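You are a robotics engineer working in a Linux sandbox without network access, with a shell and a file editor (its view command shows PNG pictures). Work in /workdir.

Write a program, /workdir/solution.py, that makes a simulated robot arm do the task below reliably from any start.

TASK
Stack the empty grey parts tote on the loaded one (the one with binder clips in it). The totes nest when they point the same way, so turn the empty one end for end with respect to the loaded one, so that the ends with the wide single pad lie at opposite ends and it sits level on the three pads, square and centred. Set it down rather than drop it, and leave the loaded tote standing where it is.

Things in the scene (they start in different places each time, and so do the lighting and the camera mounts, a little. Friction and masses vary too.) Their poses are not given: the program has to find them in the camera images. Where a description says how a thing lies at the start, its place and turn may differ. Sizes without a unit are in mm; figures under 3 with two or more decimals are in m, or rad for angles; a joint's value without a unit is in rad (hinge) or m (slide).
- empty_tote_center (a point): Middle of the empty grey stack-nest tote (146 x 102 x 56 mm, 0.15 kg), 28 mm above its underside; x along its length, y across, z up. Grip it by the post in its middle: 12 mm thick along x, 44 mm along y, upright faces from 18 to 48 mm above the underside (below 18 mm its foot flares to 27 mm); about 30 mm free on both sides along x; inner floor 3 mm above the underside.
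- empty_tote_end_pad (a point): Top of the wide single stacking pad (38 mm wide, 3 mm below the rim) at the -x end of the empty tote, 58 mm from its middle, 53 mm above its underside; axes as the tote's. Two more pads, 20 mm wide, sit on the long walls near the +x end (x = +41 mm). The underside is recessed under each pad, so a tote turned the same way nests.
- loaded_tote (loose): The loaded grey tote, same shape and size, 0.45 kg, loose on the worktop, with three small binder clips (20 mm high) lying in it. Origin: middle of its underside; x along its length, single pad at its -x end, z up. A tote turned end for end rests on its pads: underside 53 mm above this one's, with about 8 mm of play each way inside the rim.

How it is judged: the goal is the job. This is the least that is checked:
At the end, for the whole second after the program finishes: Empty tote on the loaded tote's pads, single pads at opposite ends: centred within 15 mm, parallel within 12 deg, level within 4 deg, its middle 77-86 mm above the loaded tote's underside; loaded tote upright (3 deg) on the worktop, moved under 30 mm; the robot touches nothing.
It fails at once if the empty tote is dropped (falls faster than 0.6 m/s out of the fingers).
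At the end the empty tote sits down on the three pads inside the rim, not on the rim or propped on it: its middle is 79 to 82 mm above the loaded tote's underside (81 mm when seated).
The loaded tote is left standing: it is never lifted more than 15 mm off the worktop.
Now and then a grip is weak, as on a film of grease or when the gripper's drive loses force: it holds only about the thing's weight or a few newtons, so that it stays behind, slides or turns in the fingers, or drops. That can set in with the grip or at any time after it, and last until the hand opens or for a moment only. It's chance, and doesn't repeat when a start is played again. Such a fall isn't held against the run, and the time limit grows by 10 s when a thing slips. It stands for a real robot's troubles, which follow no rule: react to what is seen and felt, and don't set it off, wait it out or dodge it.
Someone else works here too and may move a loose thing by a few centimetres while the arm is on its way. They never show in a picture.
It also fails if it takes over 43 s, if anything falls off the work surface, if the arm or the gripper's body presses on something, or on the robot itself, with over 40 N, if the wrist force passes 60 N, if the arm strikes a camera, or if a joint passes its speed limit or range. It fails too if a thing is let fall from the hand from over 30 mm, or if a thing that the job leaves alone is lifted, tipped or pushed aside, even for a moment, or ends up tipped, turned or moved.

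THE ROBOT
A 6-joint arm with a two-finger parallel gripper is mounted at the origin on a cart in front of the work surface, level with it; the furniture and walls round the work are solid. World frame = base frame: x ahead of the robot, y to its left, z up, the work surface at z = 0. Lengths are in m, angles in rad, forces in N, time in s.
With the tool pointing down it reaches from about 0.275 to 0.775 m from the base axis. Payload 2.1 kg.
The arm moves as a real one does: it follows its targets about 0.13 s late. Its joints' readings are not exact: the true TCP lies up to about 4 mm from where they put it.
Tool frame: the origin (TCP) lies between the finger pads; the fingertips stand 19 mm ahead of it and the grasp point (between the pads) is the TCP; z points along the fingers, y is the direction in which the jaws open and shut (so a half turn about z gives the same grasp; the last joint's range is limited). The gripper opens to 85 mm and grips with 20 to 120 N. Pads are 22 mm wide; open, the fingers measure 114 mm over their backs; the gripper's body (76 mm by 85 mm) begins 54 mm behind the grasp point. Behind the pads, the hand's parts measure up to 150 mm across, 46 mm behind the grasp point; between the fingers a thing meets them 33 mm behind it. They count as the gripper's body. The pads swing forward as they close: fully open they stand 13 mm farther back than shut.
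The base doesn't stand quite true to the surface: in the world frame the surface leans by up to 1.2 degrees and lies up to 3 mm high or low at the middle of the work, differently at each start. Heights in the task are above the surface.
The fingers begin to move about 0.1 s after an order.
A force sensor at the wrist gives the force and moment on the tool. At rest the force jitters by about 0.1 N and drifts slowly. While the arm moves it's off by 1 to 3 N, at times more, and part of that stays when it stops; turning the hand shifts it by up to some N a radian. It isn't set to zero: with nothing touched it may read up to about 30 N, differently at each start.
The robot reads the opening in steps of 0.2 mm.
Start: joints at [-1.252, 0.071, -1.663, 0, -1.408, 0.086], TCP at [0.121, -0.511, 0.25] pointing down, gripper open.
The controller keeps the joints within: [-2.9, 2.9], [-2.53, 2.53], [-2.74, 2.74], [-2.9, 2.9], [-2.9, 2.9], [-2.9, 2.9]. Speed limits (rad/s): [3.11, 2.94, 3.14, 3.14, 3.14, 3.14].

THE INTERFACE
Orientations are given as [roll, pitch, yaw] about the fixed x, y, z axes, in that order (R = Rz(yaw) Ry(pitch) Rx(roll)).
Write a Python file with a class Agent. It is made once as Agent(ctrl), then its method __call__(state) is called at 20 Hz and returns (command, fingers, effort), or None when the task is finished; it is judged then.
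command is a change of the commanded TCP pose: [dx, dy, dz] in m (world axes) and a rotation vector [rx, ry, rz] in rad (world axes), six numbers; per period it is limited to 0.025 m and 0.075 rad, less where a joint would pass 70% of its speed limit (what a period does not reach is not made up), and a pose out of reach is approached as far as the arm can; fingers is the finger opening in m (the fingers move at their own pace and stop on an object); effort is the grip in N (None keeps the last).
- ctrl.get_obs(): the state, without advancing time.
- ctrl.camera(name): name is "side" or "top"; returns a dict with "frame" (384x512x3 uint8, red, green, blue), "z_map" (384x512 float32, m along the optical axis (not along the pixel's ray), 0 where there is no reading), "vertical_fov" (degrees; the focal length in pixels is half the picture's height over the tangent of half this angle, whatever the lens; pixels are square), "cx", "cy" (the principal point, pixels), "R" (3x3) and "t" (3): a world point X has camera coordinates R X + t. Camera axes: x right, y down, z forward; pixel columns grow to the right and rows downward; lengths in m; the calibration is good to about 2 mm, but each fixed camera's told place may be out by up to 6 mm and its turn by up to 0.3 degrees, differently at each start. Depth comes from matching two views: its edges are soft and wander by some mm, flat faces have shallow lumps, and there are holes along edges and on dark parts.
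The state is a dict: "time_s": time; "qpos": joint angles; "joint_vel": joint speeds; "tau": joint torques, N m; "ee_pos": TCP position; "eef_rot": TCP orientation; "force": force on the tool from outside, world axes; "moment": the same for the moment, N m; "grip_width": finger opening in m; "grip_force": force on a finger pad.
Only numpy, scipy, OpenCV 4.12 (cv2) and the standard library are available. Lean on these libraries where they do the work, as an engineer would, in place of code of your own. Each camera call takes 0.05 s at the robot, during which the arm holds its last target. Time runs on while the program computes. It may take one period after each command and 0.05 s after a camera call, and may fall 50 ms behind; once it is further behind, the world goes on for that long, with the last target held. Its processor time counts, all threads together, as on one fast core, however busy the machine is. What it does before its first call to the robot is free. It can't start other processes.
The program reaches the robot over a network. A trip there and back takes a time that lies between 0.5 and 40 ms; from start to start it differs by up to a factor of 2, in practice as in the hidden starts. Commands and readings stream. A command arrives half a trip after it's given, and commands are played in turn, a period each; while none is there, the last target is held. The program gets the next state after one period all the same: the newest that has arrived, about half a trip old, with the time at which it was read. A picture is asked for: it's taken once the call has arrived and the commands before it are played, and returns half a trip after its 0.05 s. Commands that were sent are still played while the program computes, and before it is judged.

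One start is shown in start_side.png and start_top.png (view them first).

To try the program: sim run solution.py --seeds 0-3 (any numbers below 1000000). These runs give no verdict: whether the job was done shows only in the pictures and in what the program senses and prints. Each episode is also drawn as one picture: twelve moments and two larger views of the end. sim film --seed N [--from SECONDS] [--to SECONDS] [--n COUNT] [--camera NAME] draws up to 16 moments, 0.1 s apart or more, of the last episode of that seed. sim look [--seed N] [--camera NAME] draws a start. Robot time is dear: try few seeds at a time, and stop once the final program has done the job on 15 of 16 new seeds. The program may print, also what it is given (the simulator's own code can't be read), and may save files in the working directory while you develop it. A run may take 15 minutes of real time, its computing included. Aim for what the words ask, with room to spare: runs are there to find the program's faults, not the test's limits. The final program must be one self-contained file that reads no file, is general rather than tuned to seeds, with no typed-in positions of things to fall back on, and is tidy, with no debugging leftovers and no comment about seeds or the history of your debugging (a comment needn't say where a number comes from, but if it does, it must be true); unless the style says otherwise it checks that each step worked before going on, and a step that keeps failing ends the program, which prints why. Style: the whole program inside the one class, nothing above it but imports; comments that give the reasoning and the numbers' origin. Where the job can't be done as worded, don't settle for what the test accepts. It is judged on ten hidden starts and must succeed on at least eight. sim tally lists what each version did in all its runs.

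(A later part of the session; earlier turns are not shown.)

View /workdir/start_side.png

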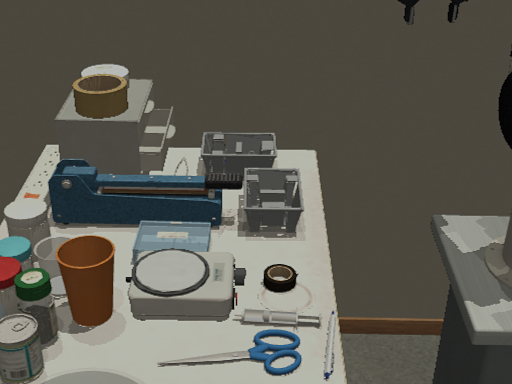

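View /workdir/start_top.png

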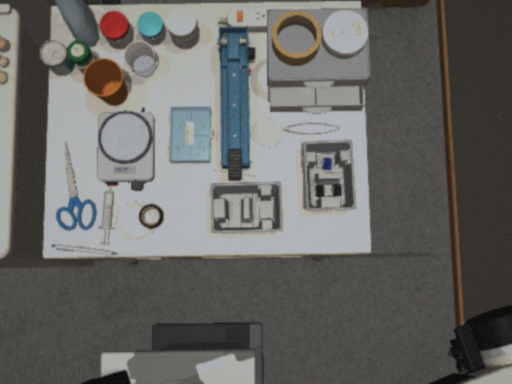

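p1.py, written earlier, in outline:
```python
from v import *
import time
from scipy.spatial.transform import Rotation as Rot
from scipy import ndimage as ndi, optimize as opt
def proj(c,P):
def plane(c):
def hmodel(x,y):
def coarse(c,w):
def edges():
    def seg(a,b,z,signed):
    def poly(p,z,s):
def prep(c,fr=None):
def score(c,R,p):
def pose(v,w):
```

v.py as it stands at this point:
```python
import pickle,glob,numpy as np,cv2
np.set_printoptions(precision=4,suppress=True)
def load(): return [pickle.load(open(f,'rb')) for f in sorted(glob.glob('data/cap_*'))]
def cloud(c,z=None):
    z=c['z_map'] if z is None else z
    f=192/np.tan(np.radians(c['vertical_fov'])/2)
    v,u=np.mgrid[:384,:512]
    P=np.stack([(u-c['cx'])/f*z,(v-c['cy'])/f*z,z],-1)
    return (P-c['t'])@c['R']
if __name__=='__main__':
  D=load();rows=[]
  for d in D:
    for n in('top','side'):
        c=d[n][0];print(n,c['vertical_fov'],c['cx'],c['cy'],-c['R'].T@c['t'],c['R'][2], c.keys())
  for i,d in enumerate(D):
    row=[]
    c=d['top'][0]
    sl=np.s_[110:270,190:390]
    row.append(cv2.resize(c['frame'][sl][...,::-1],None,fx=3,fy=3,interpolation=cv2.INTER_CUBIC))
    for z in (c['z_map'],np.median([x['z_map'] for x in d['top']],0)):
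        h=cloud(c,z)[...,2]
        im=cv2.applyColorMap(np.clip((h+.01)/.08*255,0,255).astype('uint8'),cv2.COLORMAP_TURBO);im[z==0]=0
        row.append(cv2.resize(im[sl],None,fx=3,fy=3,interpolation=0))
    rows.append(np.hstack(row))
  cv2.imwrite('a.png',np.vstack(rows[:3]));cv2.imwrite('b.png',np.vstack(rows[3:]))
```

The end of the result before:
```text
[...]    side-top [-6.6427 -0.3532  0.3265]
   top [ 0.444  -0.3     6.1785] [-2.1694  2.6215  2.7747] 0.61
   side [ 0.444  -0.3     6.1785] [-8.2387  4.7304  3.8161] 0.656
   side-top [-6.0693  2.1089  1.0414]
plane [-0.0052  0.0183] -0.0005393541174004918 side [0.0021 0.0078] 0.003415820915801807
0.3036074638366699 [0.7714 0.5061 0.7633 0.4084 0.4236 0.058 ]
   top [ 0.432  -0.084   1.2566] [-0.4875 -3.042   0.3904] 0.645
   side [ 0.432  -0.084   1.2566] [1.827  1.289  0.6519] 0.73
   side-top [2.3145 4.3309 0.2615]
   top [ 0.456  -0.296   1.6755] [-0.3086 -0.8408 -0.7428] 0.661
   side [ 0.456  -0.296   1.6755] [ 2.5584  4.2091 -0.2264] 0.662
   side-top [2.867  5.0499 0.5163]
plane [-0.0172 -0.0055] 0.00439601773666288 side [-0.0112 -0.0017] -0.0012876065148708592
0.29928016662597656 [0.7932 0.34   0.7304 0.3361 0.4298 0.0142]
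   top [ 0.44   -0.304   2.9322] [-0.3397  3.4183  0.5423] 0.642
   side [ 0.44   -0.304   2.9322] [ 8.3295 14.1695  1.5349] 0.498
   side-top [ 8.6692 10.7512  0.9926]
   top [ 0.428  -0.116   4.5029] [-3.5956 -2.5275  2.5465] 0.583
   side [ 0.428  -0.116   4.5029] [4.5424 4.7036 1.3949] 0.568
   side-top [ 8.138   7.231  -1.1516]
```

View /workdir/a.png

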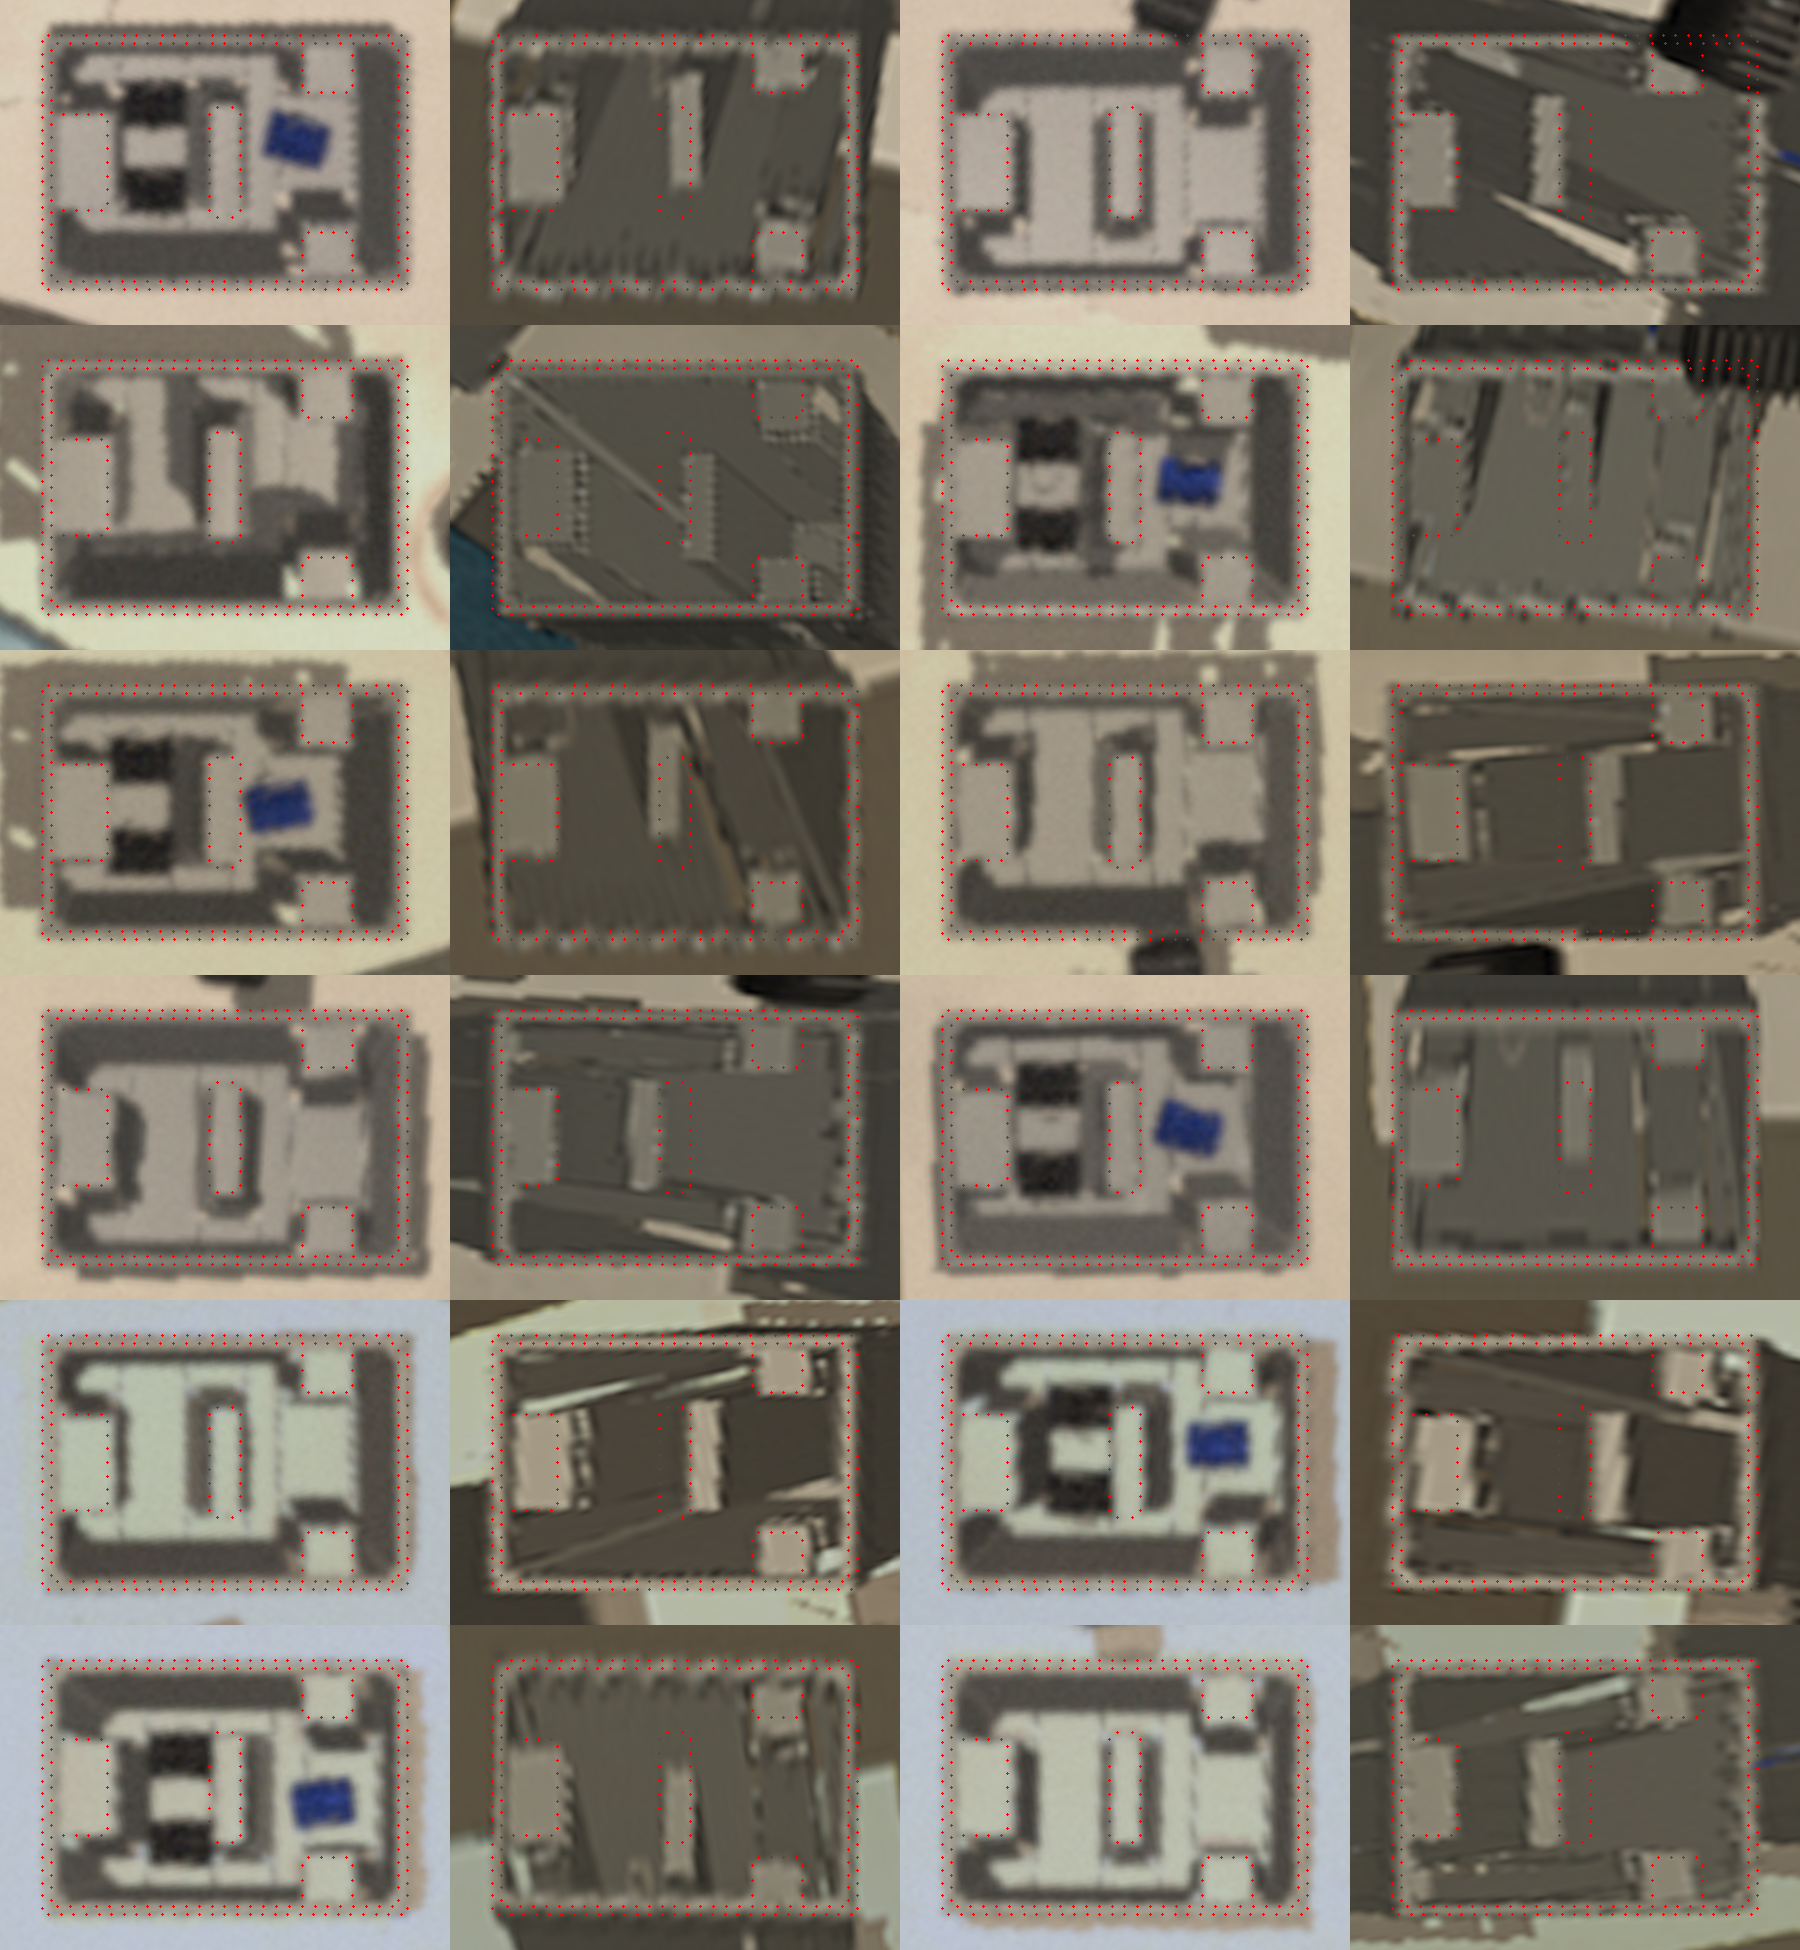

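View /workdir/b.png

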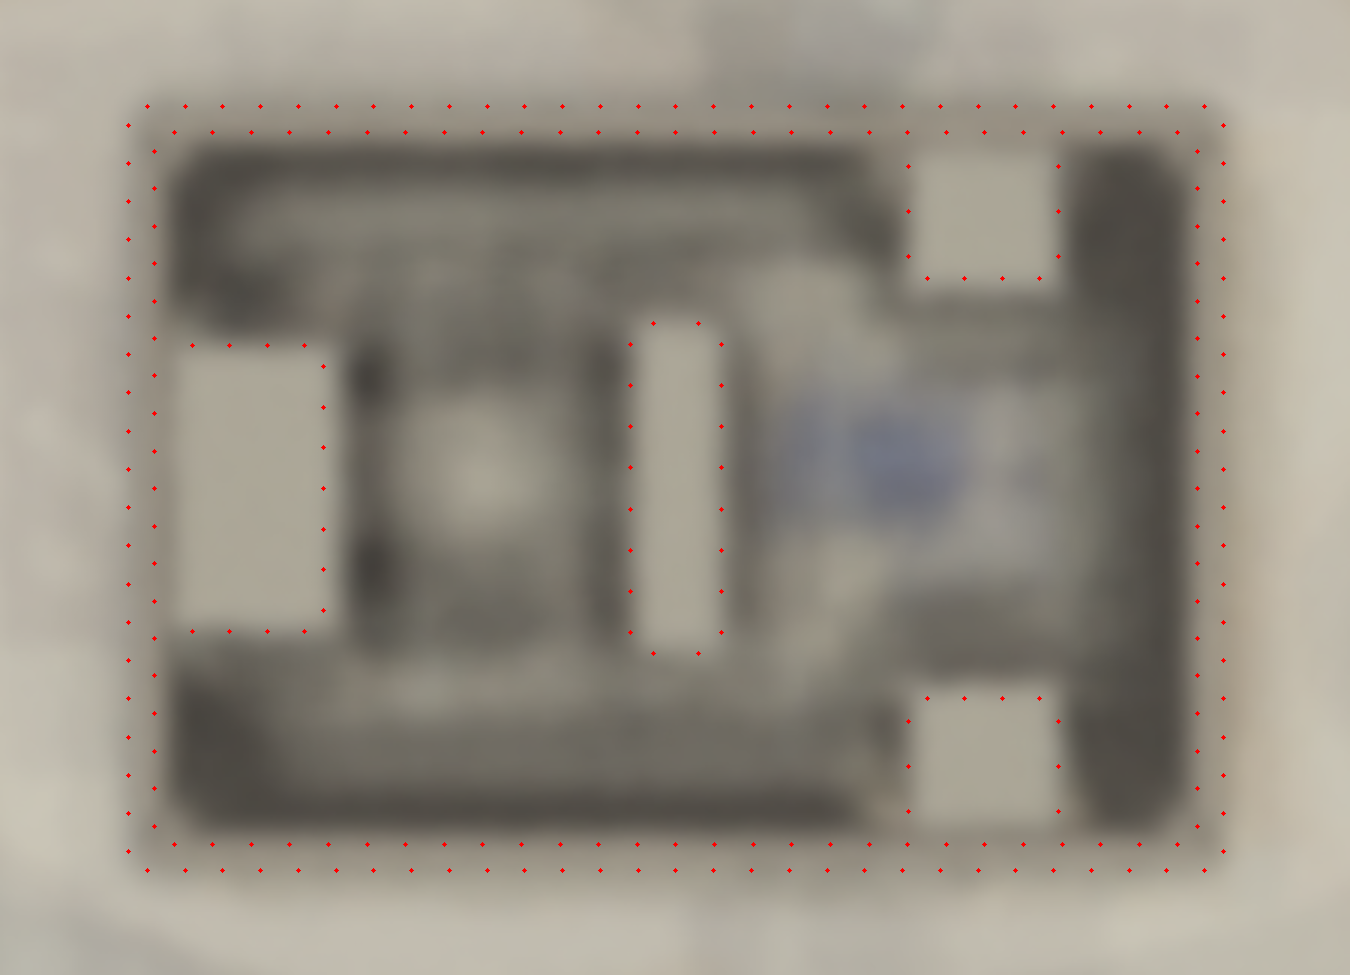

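```bash
cd /workdir; cat > probe.py <<'E'
import sys; sys.path.insert(0,'/workdir')
import numpy as np, pickle, time, cv2
from scipy.spatial.transform import Rotation as Rot
import p1
class Agent:
    def __init__(s,c): s.c=c; s.job=s.run(); s.log=[]; s.pics=[]; s.w=.036; s.tag=''
    def __call__(s,st):
        s.st=st
        r=next(s.job,None)
        s.log.append((s.tag,st,s.cmd.copy()))
        if r is None: pickle.dump((s.log,s.pics,s.info),open('/workdir/data/probe_%d.pkl'%time.time_ns(),'wb'))
        return r
    def snap(s,n): s.pics.append((n,s.st,s.c.camera('top'),s.c.camera('side'))); return s.pics[-1][2]
    def step(s,p):
        d=p-s.cmd; s.cmd=p.copy(); return np.r_[d[:3],0,0,d[3]],s.w,30
    def move(s,g,v=.35,tag=''):
        s.tag=tag; a=s.cmd.copy(); g=np.array(g); n=int(max(np.linalg.norm(g[:3]-a[:3])/v,abs(g[3]-a[3])/1.3,.25)*1.57*20)
        for i in range(1,n+1): yield s.step(a+(g-a)*(1-np.cos(np.pi*i/n))/2)
    def wait(s,n):
        for i in range(n): yield s.step(s.cmd)
    def run(s):
        s.cmd=np.r_[s.st['ee_pos'],s.st['eef_rot'][2]]; home=s.cmd.copy()
        c=s.snap('start'); w=p1.plane(c); o=p1.coarse(c,w)[:2]; p1.prep(c)
        E,L=sorted([p1.fit(c,v[:3],w,np.array([.012,.012,.15]))[0] for v in o],key=lambda v:-v[1]); s.info=(E,L,w); print(E,L,w)
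        wrap=lambda a:(a+np.pi)%(2*np.pi)-np.pi
        best=None
        for k in(1,-1):
            qa=wrap(-.15-E[2]-k*np.pi/2); qb=wrap(-.5-L[2]-np.pi-k*np.pi/2); cst=max(abs(qa),abs(qb))
            if best is None or cst<best[0]: best=(cst,-.15-qa,-.5-qb)
        _,ya,yb=best; print(best)
        yield from s.move([*E[:2],.16,ya],tag='go'); yield from s.move([*E[:2],.095,ya]); yield from s.wait(5); s.snap('hover')
        yield from s.move([*E[:2],.042,ya],.08,'down'); yield from s.wait(4); s.w=0; s.tag='close'; yield from s.wait(16); s.snap('closed')
        yield from s.move([*E[:2],.06,ya],.08,'lift'); yield from s.wait(8); s.snap('lift')
        yield from s.move([E[0]-.01,E[1],.17,ya],.2,'up'); yield from s.move([*L[:2],.17,yb],.25,'carry'); yield from s.move([*L[:2],.11,yb],.2); yield from s.wait(8); s.snap('over')
        f0=s.st['force'][2]; s.tag='place'
        while s.cmd[2]>.085 and s.st['force'][2]-f0<4: yield s.step(s.cmd-[0,0,.0005,0])
        s.tag='contact'; yield from s.wait(8); s.snap('contact'); s.w=.032; s.tag='open'; yield from s.wait(12)
        yield from s.move(s.cmd+[0,0,.08,0],.2,'away'); yield from s.wait(4); s.snap('up')
        yield from s.move(home); yield from s.wait(3); s.snap('end')
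E
time sim run probe.py --seeds 1-3
```

```text
seed 1: ran (19.17 s, 0.88 s of it while the program computed)
  peaks (forces smoothed over 0.04 s; joint_speed as a share of its limit): {'wrist_N': 10.5, 'joint_speed': 0.51}
  printed:
    [ 0.4412 -0.1259  1.4569] [ 0.4815 -0.3136  5.963 ] [-0.0158  0.004   0.0034]
    (np.float64(1.750625705031302), np.float64(-0.11394229171448175), np.float64(1.250625705031302))
seed 2: stopped at 5.23 s: the force at the wrist passed 60 N (5.23 s, 0.88 s of it while the program computed)
  peaks (forces smoothed over 0.04 s; joint_speed as a share of its limit): {'wrist_N': 63.7, 'joint_speed': 0.28}; upsets: ['empty_tote was moved 19 mm at 3.1 s']
  printed:
    [ 0.466  -0.0224  2.2179] [ 0.4628 -0.2443  0.1297] [0.0057 0.0162 0.0054]
    (np.float64(2.2005052941102416), np.float64(0.6471219460107854), np.float64(1.7005052941102416))
seed 3: stopped at 4.90 s: the force at the wrist passed 60 N (4.9 s, 0.88 s of it while the program computed)
  peaks (forces smoothed over 0.04 s; joint_speed as a share of its limit): {'wrist_N': 65.46, 'joint_speed': 0.26}; upsets: ['empty_tote was moved 25 mm at 2.4 s']
  printed:
    [ 0.4432 -0.1357  5.0868] [ 0.4577 -0.3268  0.301 ] [ 0.0166 -0.0002 -0.0115]
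    (np.float64(0.7697822179151856), np.float64(0.374452778740895), np.float64(-1.2697822179151856))
seed 1 drawn, picture: /workdir/pics/film_9_1.png
seed 2 drawn, picture: /workdir/pics/film_9_2.png
seed 3 drawn, picture: /workdir/pics/film_9_3.png
3 run

real	0m28.217s
user	0m0.027s
sys	0m0.000s
```

View /workdir/pics/film_9_1.png

```bash
cd /workdir; cat > v3.py <<'E'
from v import *
log,pics,info=pickle.load(open(sorted(glob.glob('data/probe_*'))[0],'rb'))
ims=[]
for n,st,t,s in pics[1:]:
    a=cv2.resize(t['frame'][110:270,180:380,::-1],None,fx=2.5,fy=2.5,interpolation=2)
    h=cloud(t)[...,2];im=cv2.applyColorMap(np.clip((h+.01)/.2*255,0,255).astype('uint8'),cv2.COLORMAP_TURBO);im[t['z_map']==0]=0
    b=cv2.resize(im[110:270,180:380],None,fx=2.5,fy=2.5,interpolation=0)
    c=cv2.resize(cv2.convertScaleAbs(s['frame'][80:240,170:370,::-1],alpha=1.4),None,fx=2.5,fy=2.5,interpolation=2)
    ims.append(np.vstack([a,b,c]))
cv2.imwrite('a.png',np.hstack([ims[i] for i in (0,2,3,4)]));cv2.imwrite('b.png',np.hstack(ims[5:]))
f0=log[0][1]['force']
for i,(tag,st,cmd) in enumerate(log):
    if i%4==0 or tag in('close','place','contact','open'): print(tag,round(st['time_s'],2),(st['ee_pos']-cmd[:3])*1e3,round(st['ee_pos'][2]*1e3,1),(st['force']-f0).round(1),round(st['grip_width']*1e3,1),round(st['grip_force'],1),st['qpos'][[0,5]].round(2))
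E
python3 v3.py
```

View /workdir/a.png

View /workdir/b.png

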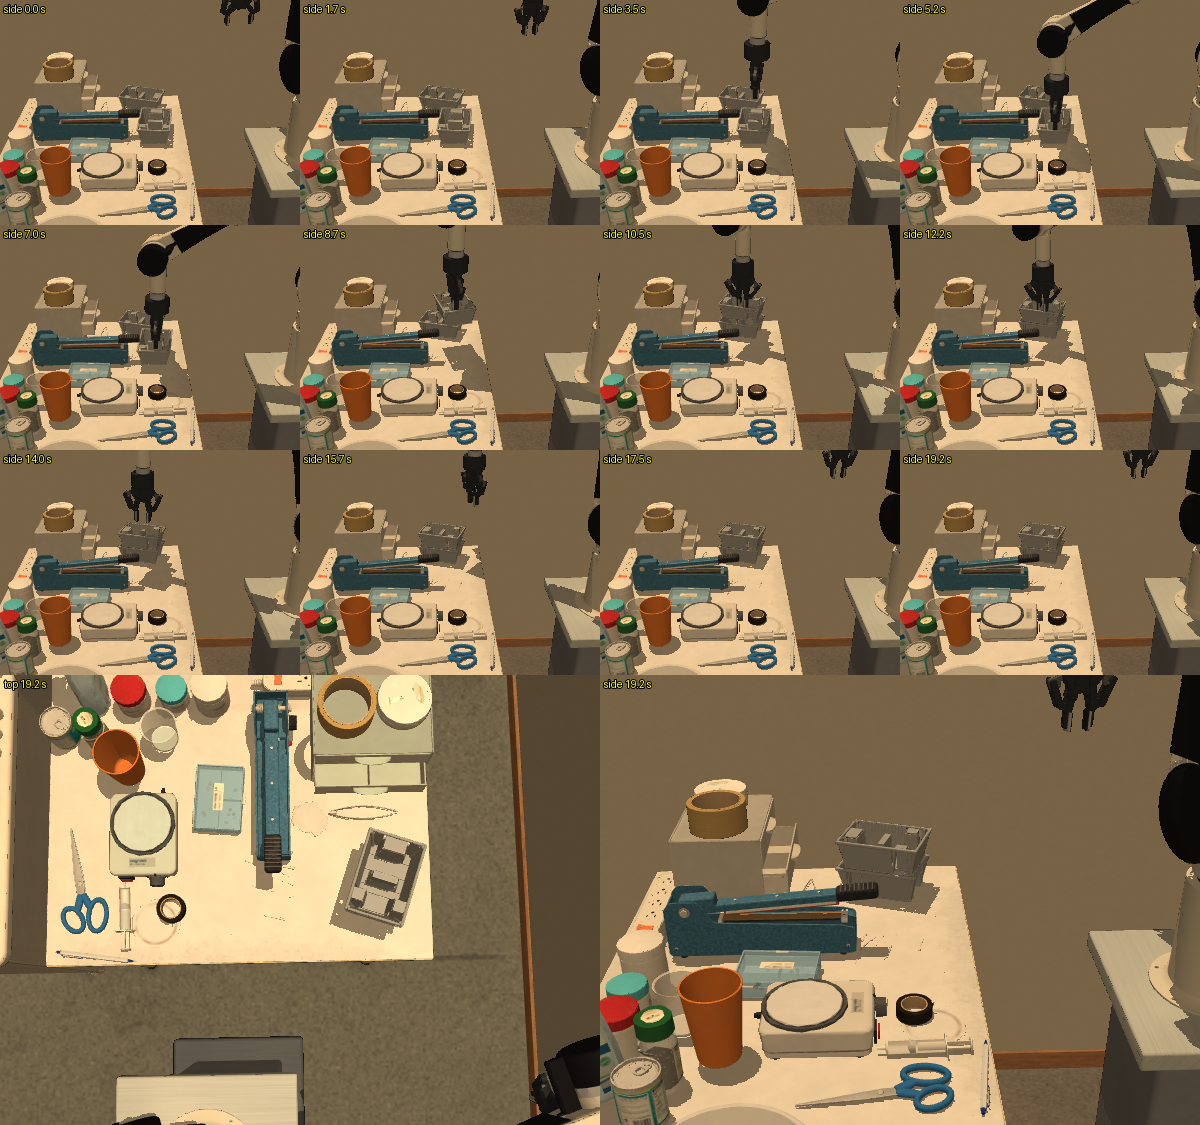

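```text
go 0.0 [-0.3899 -0.4686  0.1095] 249.9 [0. 0. 0.] 85.4 0.0 [-1.25  0.09]
go 1.23 [ -9.1151 -10.827    2.4163] 249.6 [-0.5 -0.1  0.2] 77.7 0.0 [-1.25  0.09]
go 1.43 [-20.5904 -24.5505   5.512 ] 246.8 [ 2.   1.  -1.4] 49.0 0.0 [-1.23  0.07]
go 1.63 [-30.186  -36.6042   8.9784] 241.6 [-1.1  1.1 -1.3] 35.9 0.0 [-1.17  0.05]
go 1.83 [-37.8853 -46.0712  11.4288] 233.2 [0.5 1.1 2.9] 35.9 0.0 [-1.08  0.02]
go 2.03 [-42.6107 -51.9803  13.0479] 222.7 [ 0.   1.4 -0. ] 35.9 0.0 [-0.95  0.  ]
go 2.23 [-43.9925 -53.8347  13.674 ] 210.8 [ 4.   2.  -1.2] 35.9 0.0 [-0.8  -0.01]
go 2.43 [-41.9797 -51.402   13.221 ] 198.5 [-0.2 -0.9  0. ] 35.9 0.0 [-0.64 -0.02]
go 2.63 [-36.6923 -44.8825  12.3312] 187.2 [1.9 1.9 1.4] 35.9 0.0 [-0.48 -0.02]
go 2.83 [-29.4116 -34.4659   9.0639] 175.9 [1.6 1.7 0.8] 35.9 0.0 [-0.35 -0.03]
go 3.03 [-19.2299 -21.6594   5.8924] 167.6 [ 1.6  1.7 -0.4] 35.9 0.0 [-0.25 -0.05]
go 3.23 [-7.3133 -7.4771  2.4151] 162.4 [ 1.6  3.1 -1.3] 35.9 0.0 [-0.2  -0.06]
 3.43 [-0.0536 -0.7475 38.9352] 159.2 [1.  2.5 1.6] 35.9 0.0 [-0.18 -0.06]
 3.63 [ 1.3877 -0.8609 27.911 ] 122.9 [ 1.6  2.5 -2.2] 35.9 0.0 [-0.18 -0.07]
 3.83 [-0.8984 -0.4466  0.8602] 95.9 [ 0.7  2.7 -0.9] 35.9 0.0 [-0.18 -0.07]
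down 4.21 [ 0.5001 -0.3301  6.0702] 96.0 [0.8 2.4 0. ] 35.9 0.0 [-0.18 -0.07]
down 4.41 [ 0.5795 -0.2749 13.9765] 90.7 [0.5 2.7 1.3] 35.9 0.0 [-0.18 -0.07]
down 4.61 [ 0.1087 -0.1864 16.5261] 76.8 [1.6 2.3 0.7] 35.9 0.0 [-0.18 -0.07]
down 4.81 [-0.1112 -0.1471 13.4675] 60.5 [0.8 2.6 0.4] 35.9 0.0 [-0.18 -0.07]
down 5.01 [-0.2114 -0.1303  5.5542] 47.6 [0.4 2.4 0.3] 35.9 0.0 [-0.18 -0.07]
down 5.21 [-0.0982 -0.1508  0.6524] 42.7 [0.9 2.6 0.1] 35.9 0.0 [-0.18 -0.07]
close 5.26 [ 0.0399 -0.1761  0.6023] 42.6 [ 0.8  2.9 -0. ] 35.9 0.0 [-0.18 -0.07]
close 5.31 [ 0.1287 -0.192   0.6022] 42.6 [0.7 2.7 0.3] 35.9 0.0 [-0.18 -0.07]
close 5.36 [ 0.1667 -0.1993  0.6011] 42.6 [0.8 2.7 0.2] 35.9 0.0 [-0.18 -0.07]
close 5.41 [ 0.1866 -0.2026  0.6028] 42.6 [0.8 2.5 0.1] 34.6 0.0 [-0.18 -0.07]
close 5.46 [ 0.1951 -0.2031  0.6016] 42.6 [0.9 2.6 0.1] 27.6 0.0 [-0.18 -0.07]
close 5.51 [ 0.1974 -0.2042  0.5996] 42.6 [0.9 2.6 0.2] 20.1 0.0 [-0.18 -0.07]
close 5.56 [ 0.1859 -0.2253  0.5937] 42.6 [1.1 2.1 0.3] 12.7 0.1 [-0.18 -0.07]
close 5.61 [ 0.2424 -0.2336  0.6203] 42.6 [0.7 2.3 4.3] 11.3 33.4 [-0.18 -0.07]
close 5.66 [ 0.2414 -0.234   0.6202] 42.6 [0.6 2.4 4.5] 11.3 33.4 [-0.18 -0.07]
close 5.71 [ 0.2418 -0.2325  0.6189] 42.6 [0.8 2.3 4.4] 11.3 33.4 [-0.18 -0.07]
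close 5.76 [ 0.2423 -0.2342  0.6204] 42.6 [0.7 2.4 4.3] 11.3 33.4 [-0.18 -0.07]
close 5.81 [ 0.2403 -0.2334  0.619 ] 42.6 [0.7 2.3 4.4] 11.3 33.4 [-0.18 -0.07]
close 5.86 [ 0.2423 -0.2336  0.6197] 42.6 [0.8 2.3 4.3] 11.3 33.4 [-0.18 -0.07]
close 5.91 [ 0.241  -0.2336  0.6193] 42.6 [0.7 2.3 4.3] 11.3 33.4 [-0.18 -0.07]
close 5.96 [ 0.2414 -0.2332  0.6197] 42.6 [0.8 2.3 4.4] 11.3 33.4 [-0.18 -0.07]
close 6.01 [ 0.2418 -0.2338  0.6205] 42.6 [0.8 2.4 4.3] 11.3 33.4 [-0.18 -0.07]
lift 6.38 [  0.198   -0.2312 -10.3722] 42.6 [1.8 2.4 2.4] 11.3 33.2 [-0.18 -0.07]
lift 6.58 [-1.2778  0.0408 -8.2044] 51.8 [ 0.1  2.6 -1. ] 11.3 32.6 [-0.18 -0.07]
lift 6.78 [-0.752  -0.0523 -0.0685] 59.9 [-3.6  3.  -3.7] 11.3 32.3 [-0.18 -0.07]
up 6.98 [-0.6435 -0.0573 -0.8756] 60.1 [-4.3  2.9 -5.7] 11.3 32.0 [-0.18 -0.07]
up 7.36 [  0.866    0.0146 -20.5041] 61.4 [-3.6  2.7 -5.9] 11.3 32.0 [-0.18 -0.07]
up 7.56 [  2.8793   0.2512 -37.4758] 82.6 [-3.7  2.5 -6.3] 11.3 32.0 [-0.18 -0.07]
up 7.76 [  5.0703  -0.0802 -33.8228] 121.8 [0.9 0.2 0.8] 11.3 32.6 [-0.18 -0.07]
up 7.96 [  3.5897  -0.1491 -12.8892] 157.1 [ 1.6  3.7 -0.2] 11.3 32.6 [-0.18 -0.07]
carry 8.16 [-0.6498  6.7488  0.4017] 170.4 [ 1.4  2.7 -1.5] 11.3 32.6 [-0.18 -0.07]
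carry 8.36 [-4.9507 19.7917  0.7291] 170.7 [-0.1  3.2 -1.7] 11.3 32.6 [-0.2  -0.15]
carry 8.56 [-8.0858 30.2468  0.7441] 170.7 [ 0.   4.3 -2. ] 11.3 32.6 [-0.24 -0.33]
carry 8.76 [-9.6261 35.9733  0.6934] 170.7 [ 1.8  3.2 -1.8] 11.3 32.6 [-0.3  -0.61]
carry 8.96 [-9.4065 36.0552  0.5524] 170.6 [-0.9  3.8 -1.3] 11.3 32.6 [-0.36 -0.93]
carry 9.16 [-8.1556 30.7237  0.3098] 170.3 [-1.   4.4 -0.7] 11.3 32.6 [-0.42 -1.24]
carry 9.36 [-5.6444 20.6687  0.0144] 170.0 [-1.4  2.8 -1.3] 11.3 32.6 [-0.46 -1.5 ]
carry 9.56 [-2.2489  7.4321 -0.2569] 169.7 [-0.9  4.8 -1. ] 11.3 32.6 [-0.49 -1.68]
 9.76 [-0.3875  0.1007 23.7289] 168.9 [-2.1  4.3 -0.7] 11.3 32.6 [-0.5  -1.74]
 9.96 [ 0.7902 -0.6099 34.2705] 146.1 [-2.3  4.3 -1.5] 11.3 32.6 [-0.5  -1.75]
 10.16 [-0.8577  0.2886  3.4083] 113.4 [-2.   4.  -1.7] 11.3 32.6 [-0.5  -1.75]
 10.36 [ 0.1043 -0.2344  0.5376] 110.5 [-1.4  4.  -1.2] 11.3 32.6 [-0.5  -1.75]
place 10.46 [ 0.2686 -0.3245  1.2262] 110.7 [-1.5  4.1 -1.2] 11.3 32.6 [-0.5  -1.75]
place 10.68 [ 0.1329 -0.2513  1.5912] 110.6 [-1.6  4.  -1.3] 11.3 32.6 [-0.5  -1.75]
place 10.73 [ 0.1352 -0.2532  2.0672] 110.6 [-1.5  4.1 -1.3] 11.3 32.6 [-0.5  -1.75]
place 10.78 [ 0.184  -0.2789  2.4951] 110.5 [-1.5  4.5 -1.5] 11.3 32.6 [-0.5  -1.75]
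place 10.83 [ 0.2431 -0.3112  2.8658] 110.4 [-1.6  4.3 -1.3] 11.3 32.6 [-0.5  -1.75]
place 10.88 [ 0.2946 -0.337   3.1446] 110.1 [-1.4  4.  -1.2] 11.3 32.6 [-0.5  -1.75]
place 10.93 [ 0.2994 -0.3408  3.2156] 109.7 [-1.4  4.1 -1. ] 11.3 32.6 [-0.5  -1.75]
place 10.98 [ 0.2582 -0.319   3.1152] 109.1 [-1.4  4.  -1. ] 11.3 32.6 [-0.5  -1.75]
place 11.03 [ 0.1948 -0.2824  2.9358] 108.4 [-1.7  3.9 -0.9] 11.3 32.6 [-0.5  -1.75]
place 11.08 [ 0.1337 -0.2518  2.7567] 107.8 [-2.1  4.  -0.7] 11.3 32.6 [-0.5  -1.75]
place 11.13 [ 0.0933 -0.2284  2.6225] 107.1 [-1.6  4.2 -1.4] 11.3 32.6 [-0.5  -1.75]
place 11.18 [ 0.0702 -0.2167  2.5381] 106.5 [-1.6  4.1 -1.2] 11.3 32.6 [-0.5  -1.75]
place 11.23 [ 0.06   -0.2107  2.4912] 106.0 [-1.6  4.1 -1.1] 11.3 32.6 [-0.5  -1.75]
place 11.28 [ 0.0559 -0.2098  2.4676] 105.5 [-1.5  4.2 -1.2] 11.3 32.6 [-0.5  -1.75]
place 11.33 [ 0.0544 -0.2103  2.4561] 105.0 [-1.6  4.5 -1.3] 11.3 32.6 [-0.5  -1.75]
place 11.38 [ 0.0525 -0.2076  2.4454] 104.4 [-1.4  4.  -1.1] 11.3 32.6 [-0.5  -1.75]
place 11.43 [ 0.0506 -0.2064  2.4389] 103.9 [-1.8  3.8 -1.5] 11.3 32.6 [-0.5  -1.75]
place 11.48 [ 0.049  -0.2055  2.431 ] 103.4 [-1.4  4.  -1.4] 11.3 32.6 [-0.5  -1.75]
place 11.53 [ 0.0479 -0.2045  2.4265] 102.9 [-1.4  3.6 -1.3] 11.3 32.6 [-0.5  -1.75]
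place 11.58 [ 0.0444 -0.2034  2.4191] 102.4 [-1.6  4.1 -1.3] 11.3 32.6 [-0.5  -1.75]
place 11.63 [ 0.0422 -0.2021  2.4148] 101.9 [-1.8  3.9 -1.3] 11.3 32.6 [-0.5  -1.75]
place 11.68 [ 0.0439 -0.2022  2.4128] 101.4 [-1.7  3.6 -1.5] 11.3 32.6 [-0.5  -1.75]
place 11.73 [ 0.0421 -0.2013  2.4089] 100.9 [-1.4  3.8 -1.4] 11.3 32.6 [-0.5  -1.75]
place 11.78 [ 0.0422 -0.2     2.4081] 100.4 [-1.3  4.1 -1.6] 11.3 32.6 [-0.5  -1.75]
place 11.83 [ 0.0413 -0.2015  2.4067] 99.9 [-1.6  4.  -0.9] 11.3 32.6 [-0.5  -1.75]
place 11.88 [ 0.0417 -0.2018  2.4062] 99.4 [-1.8  4.2 -1. ] 11.3 32.6 [-0.5  -1.75]
place 11.93 [ 0.0412 -0.2     2.4047] 98.9 [-1.3  3.8 -1. ] 11.3 32.6 [-0.5  -1.75]
place 11.98 [ 0.0402 -0.2015  2.4047] 98.4 [-1.2  3.5 -1.4] 11.3 32.6 [-0.5  -1.75]
place 12.03 [ 0.042  -0.2006  2.4055] 97.9 [-1.1  3.9 -1.2] 11.3 32.6 [-0.5  -1.75]
place 12.08 [ 0.0421 -0.2001  2.4056] 97.4 [-1.2  4.  -1.7] 11.3 32.6 [-0.5  -1.75]
place 12.13 [ 0.0396 -0.2018  2.4043] 96.9 [-1.5  4.1 -1.5] 11.3 32.6 [-0.5  -1.75]
place 12.18 [ 0.0392 -0.2012  2.4043] 96.4 [-1.5  4.1 -1.1] 11.3 32.6 [-0.5  -1.75]
place 12.23 [ 0.026  -0.1945  2.4268] 95.9 [-1.9  4.5 -0.2] 11.3 32.7 [-0.5  -1.75]
contact 12.28 [ 0.0823 -0.2356  2.0475] 95.5 [-1.6  3.6  3. ] 11.3 33.3 [-0.5  -1.75]
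contact 12.33 [ 0.1894 -0.3009  1.8348] 95.3 [-1.9  3.5  6. ] 11.3 33.8 [-0.5  -1.75]
contact 12.38 [ 0.2863 -0.3652  1.6754] 95.2 [-2.6  3.5  9. ] 11.3 34.4 [-0.5  -1.75]
contact 12.43 [ 0.3432 -0.3974  1.6093] 95.1 [-2.9  3.5 10.8] 11.3 34.7 [-0.5  -1.75]
contact 12.48 [ 0.3562 -0.4033  1.6016] 95.1 [-3.3  3.9 10.8] 11.3 34.7 [-0.5  -1.75]
contact 12.53 [ 0.3644 -0.4077  1.5994] 95.1 [-3.4  4.  10.6] 11.3 34.7 [-0.5  -1.75]
contact 12.58 [ 0.3695 -0.4102  1.6005] 95.1 [-3.4  4.2 10.4] 11.3 34.7 [-0.5  -1.75]
contact 12.63 [ 0.3697 -0.4108  1.5996] 95.1 [-3.5  4.1 10.7] 11.3 34.7 [-0.5  -1.75]
open 12.68 [ 0.3705 -0.4094  1.5976] 95.1 [-3.5  4.1 10.6] 11.3 34.7 [-0.5  -1.75]
open 12.9 [ 0.3703 -0.4109  1.5972] 95.1 [-3.5  4.2 10.6] 11.3 34.7 [-0.5  -1.75]
open 12.95 [ 0.3721 -0.4104  1.5988] 95.1 [-3.6  4.2 10.8] 11.3 34.7 [-0.5  -1.75]
open 13.0 [ 0.4207 -0.4054  1.5089] 95.0 [-1.3  4.   0.7] 12.7 0.0 [-0.5  -1.75]
open 13.05 [ 0.4704 -0.4369  1.02  ] 94.5 [-1.7  4.2  0.3] 19.7 0.0 [-0.5  -1.75]
open 13.1 [ 0.1802 -0.279   0.5387] 94.0 [-1.7  4.4  0.2] 27.1 0.0 [-0.5  -1.75]
open 13.15 [ 0.0514 -0.2083  0.2797] 93.8 [-1.7  4.2  0.3] 31.9 0.0 [-0.5  -1.75]
open 13.2 [ 0.0274 -0.1951  0.2001] 93.7 [-1.6  3.9  0.2] 32.1 0.0 [-0.5  -1.75]
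open 13.25 [ 0.024  -0.1945  0.1917] 93.7 [-1.5  4.   0.2] 32.1 0.0 [-0.5  -1.75]
open 13.3 [ 0.0249 -0.1955  0.1925] 93.7 [-1.6  4.1  0.3] 32.1 0.0 [-0.5  -1.75]
open 13.35 [ 0.0258 -0.1937  0.1927] 93.7 [-1.5  4.1  0.2] 32.1 0.0 [-0.5  -1.75]
open 13.4 [ 0.0251 -0.1941  0.192 ] 93.7 [-1.6  4.   0.2] 32.1 0.0 [-0.5  -1.75]
away 13.5 [ 0.0259 -0.194  -5.1666] 93.7 [-1.6  4.   0.2] 32.1 0.0 [-0.5  -1.75]
away 13.7 [ -1.3909   0.6434 -34.9991] 98.5 [-1.8  3.7 -2.4] 32.1 0.0 [-0.5  -1.75]
away 13.9 [  0.0498  -0.1405 -34.2588] 133.9 [-0.4  3.5  0.1] 32.1 0.0 [-0.5  -1.75]
away 14.1 [ 0.8377 -0.5669 -5.5239] 168.0 [-1.4  4.3  1.2] 32.1 0.0 [-0.5  -1.75]
 14.47 [0.8625 0.4281 0.0386] 173.7 [-1.6  4.2 -0.3] 32.1 0.0 [-0.5  -1.75]
 14.68 [ 7.5467  3.7669 -1.3905] 173.9 [-0.7  4.3 -0.3] 32.1 0.0 [-0.5  -1.74]
 14.88 [14.2016  7.5724 -2.893 ] 175.4 [-0.7  3.6  0.9] 32.1 0.0 [-0.51 -1.7 ]
 15.07 [20.6784 10.9933 -3.946 ] 178.8 [-0.4  3.8  0.7] 32.1 0.0 [-0.54 -1.62]
 15.28 [26.3843 14.0735 -5.102 ] 183.2 [-1.   5.4 -0.6] 32.1 0.0 [-0.57 -1.51]
 15.47 [31.0174 16.5484 -5.9854] 188.9 [-0.1  3.   0.9] 32.1 0.0 [-0.62 -1.37]
 15.68 [34.3741 18.328  -6.6046] 195.5 [-1.2  4.7 -1.3] 32.1 0.0 [-0.68 -1.21]
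 15.88 [36.3165 19.3443 -6.9391] 202.8 [-0.1  2.5 -0.2] 32.1 0.0 [-0.75 -1.04]
 16.07 [36.7556 19.5599 -6.9819] 210.5 [-0.9  1.  -2.3] 32.1 0.0 [-0.83 -0.85]
 16.27 [35.6437 19.0122 -6.7942] 218.2 [ 1.5  3.8 -0.3] 32.1 0.0 [-0.91 -0.67]
 16.48 [32.7302 18.1867 -7.0421] 224.8 [-0.2  2.  -1.6] 32.1 0.0 [-0.99 -0.5 ]
 16.68 [28.8807 16.0451 -5.6734] 232.3 [1.1 1.1 0.7] 32.1 0.0 [-1.06 -0.34]
 16.88 [23.8    13.2918 -4.3328] 238.7 [ 0.1  1.4 -0.5] 32.1 0.0 [-1.13 -0.2 ]
 17.07 [17.6929 10.0411 -3.1424] 243.6 [-0.1  0.2 -0.9] 32.1 0.0 [-1.18 -0.08]
 17.27 [10.8517  6.3661 -1.7515] 247.3 [ 0.  -0.6 -0.8] 32.1 0.0 [-1.22  0.01]
 17.48 [ 3.7371  2.3072 -0.2485] 249.6 [ 0.7 -0.2 -0.1] 32.1 0.0 [-1.24  0.06]
 17.68 [0.3111 0.1241 0.3265] 250.2 [-0.1  0.  -0.1] 32.1 0.0 [-1.25  0.08]
```

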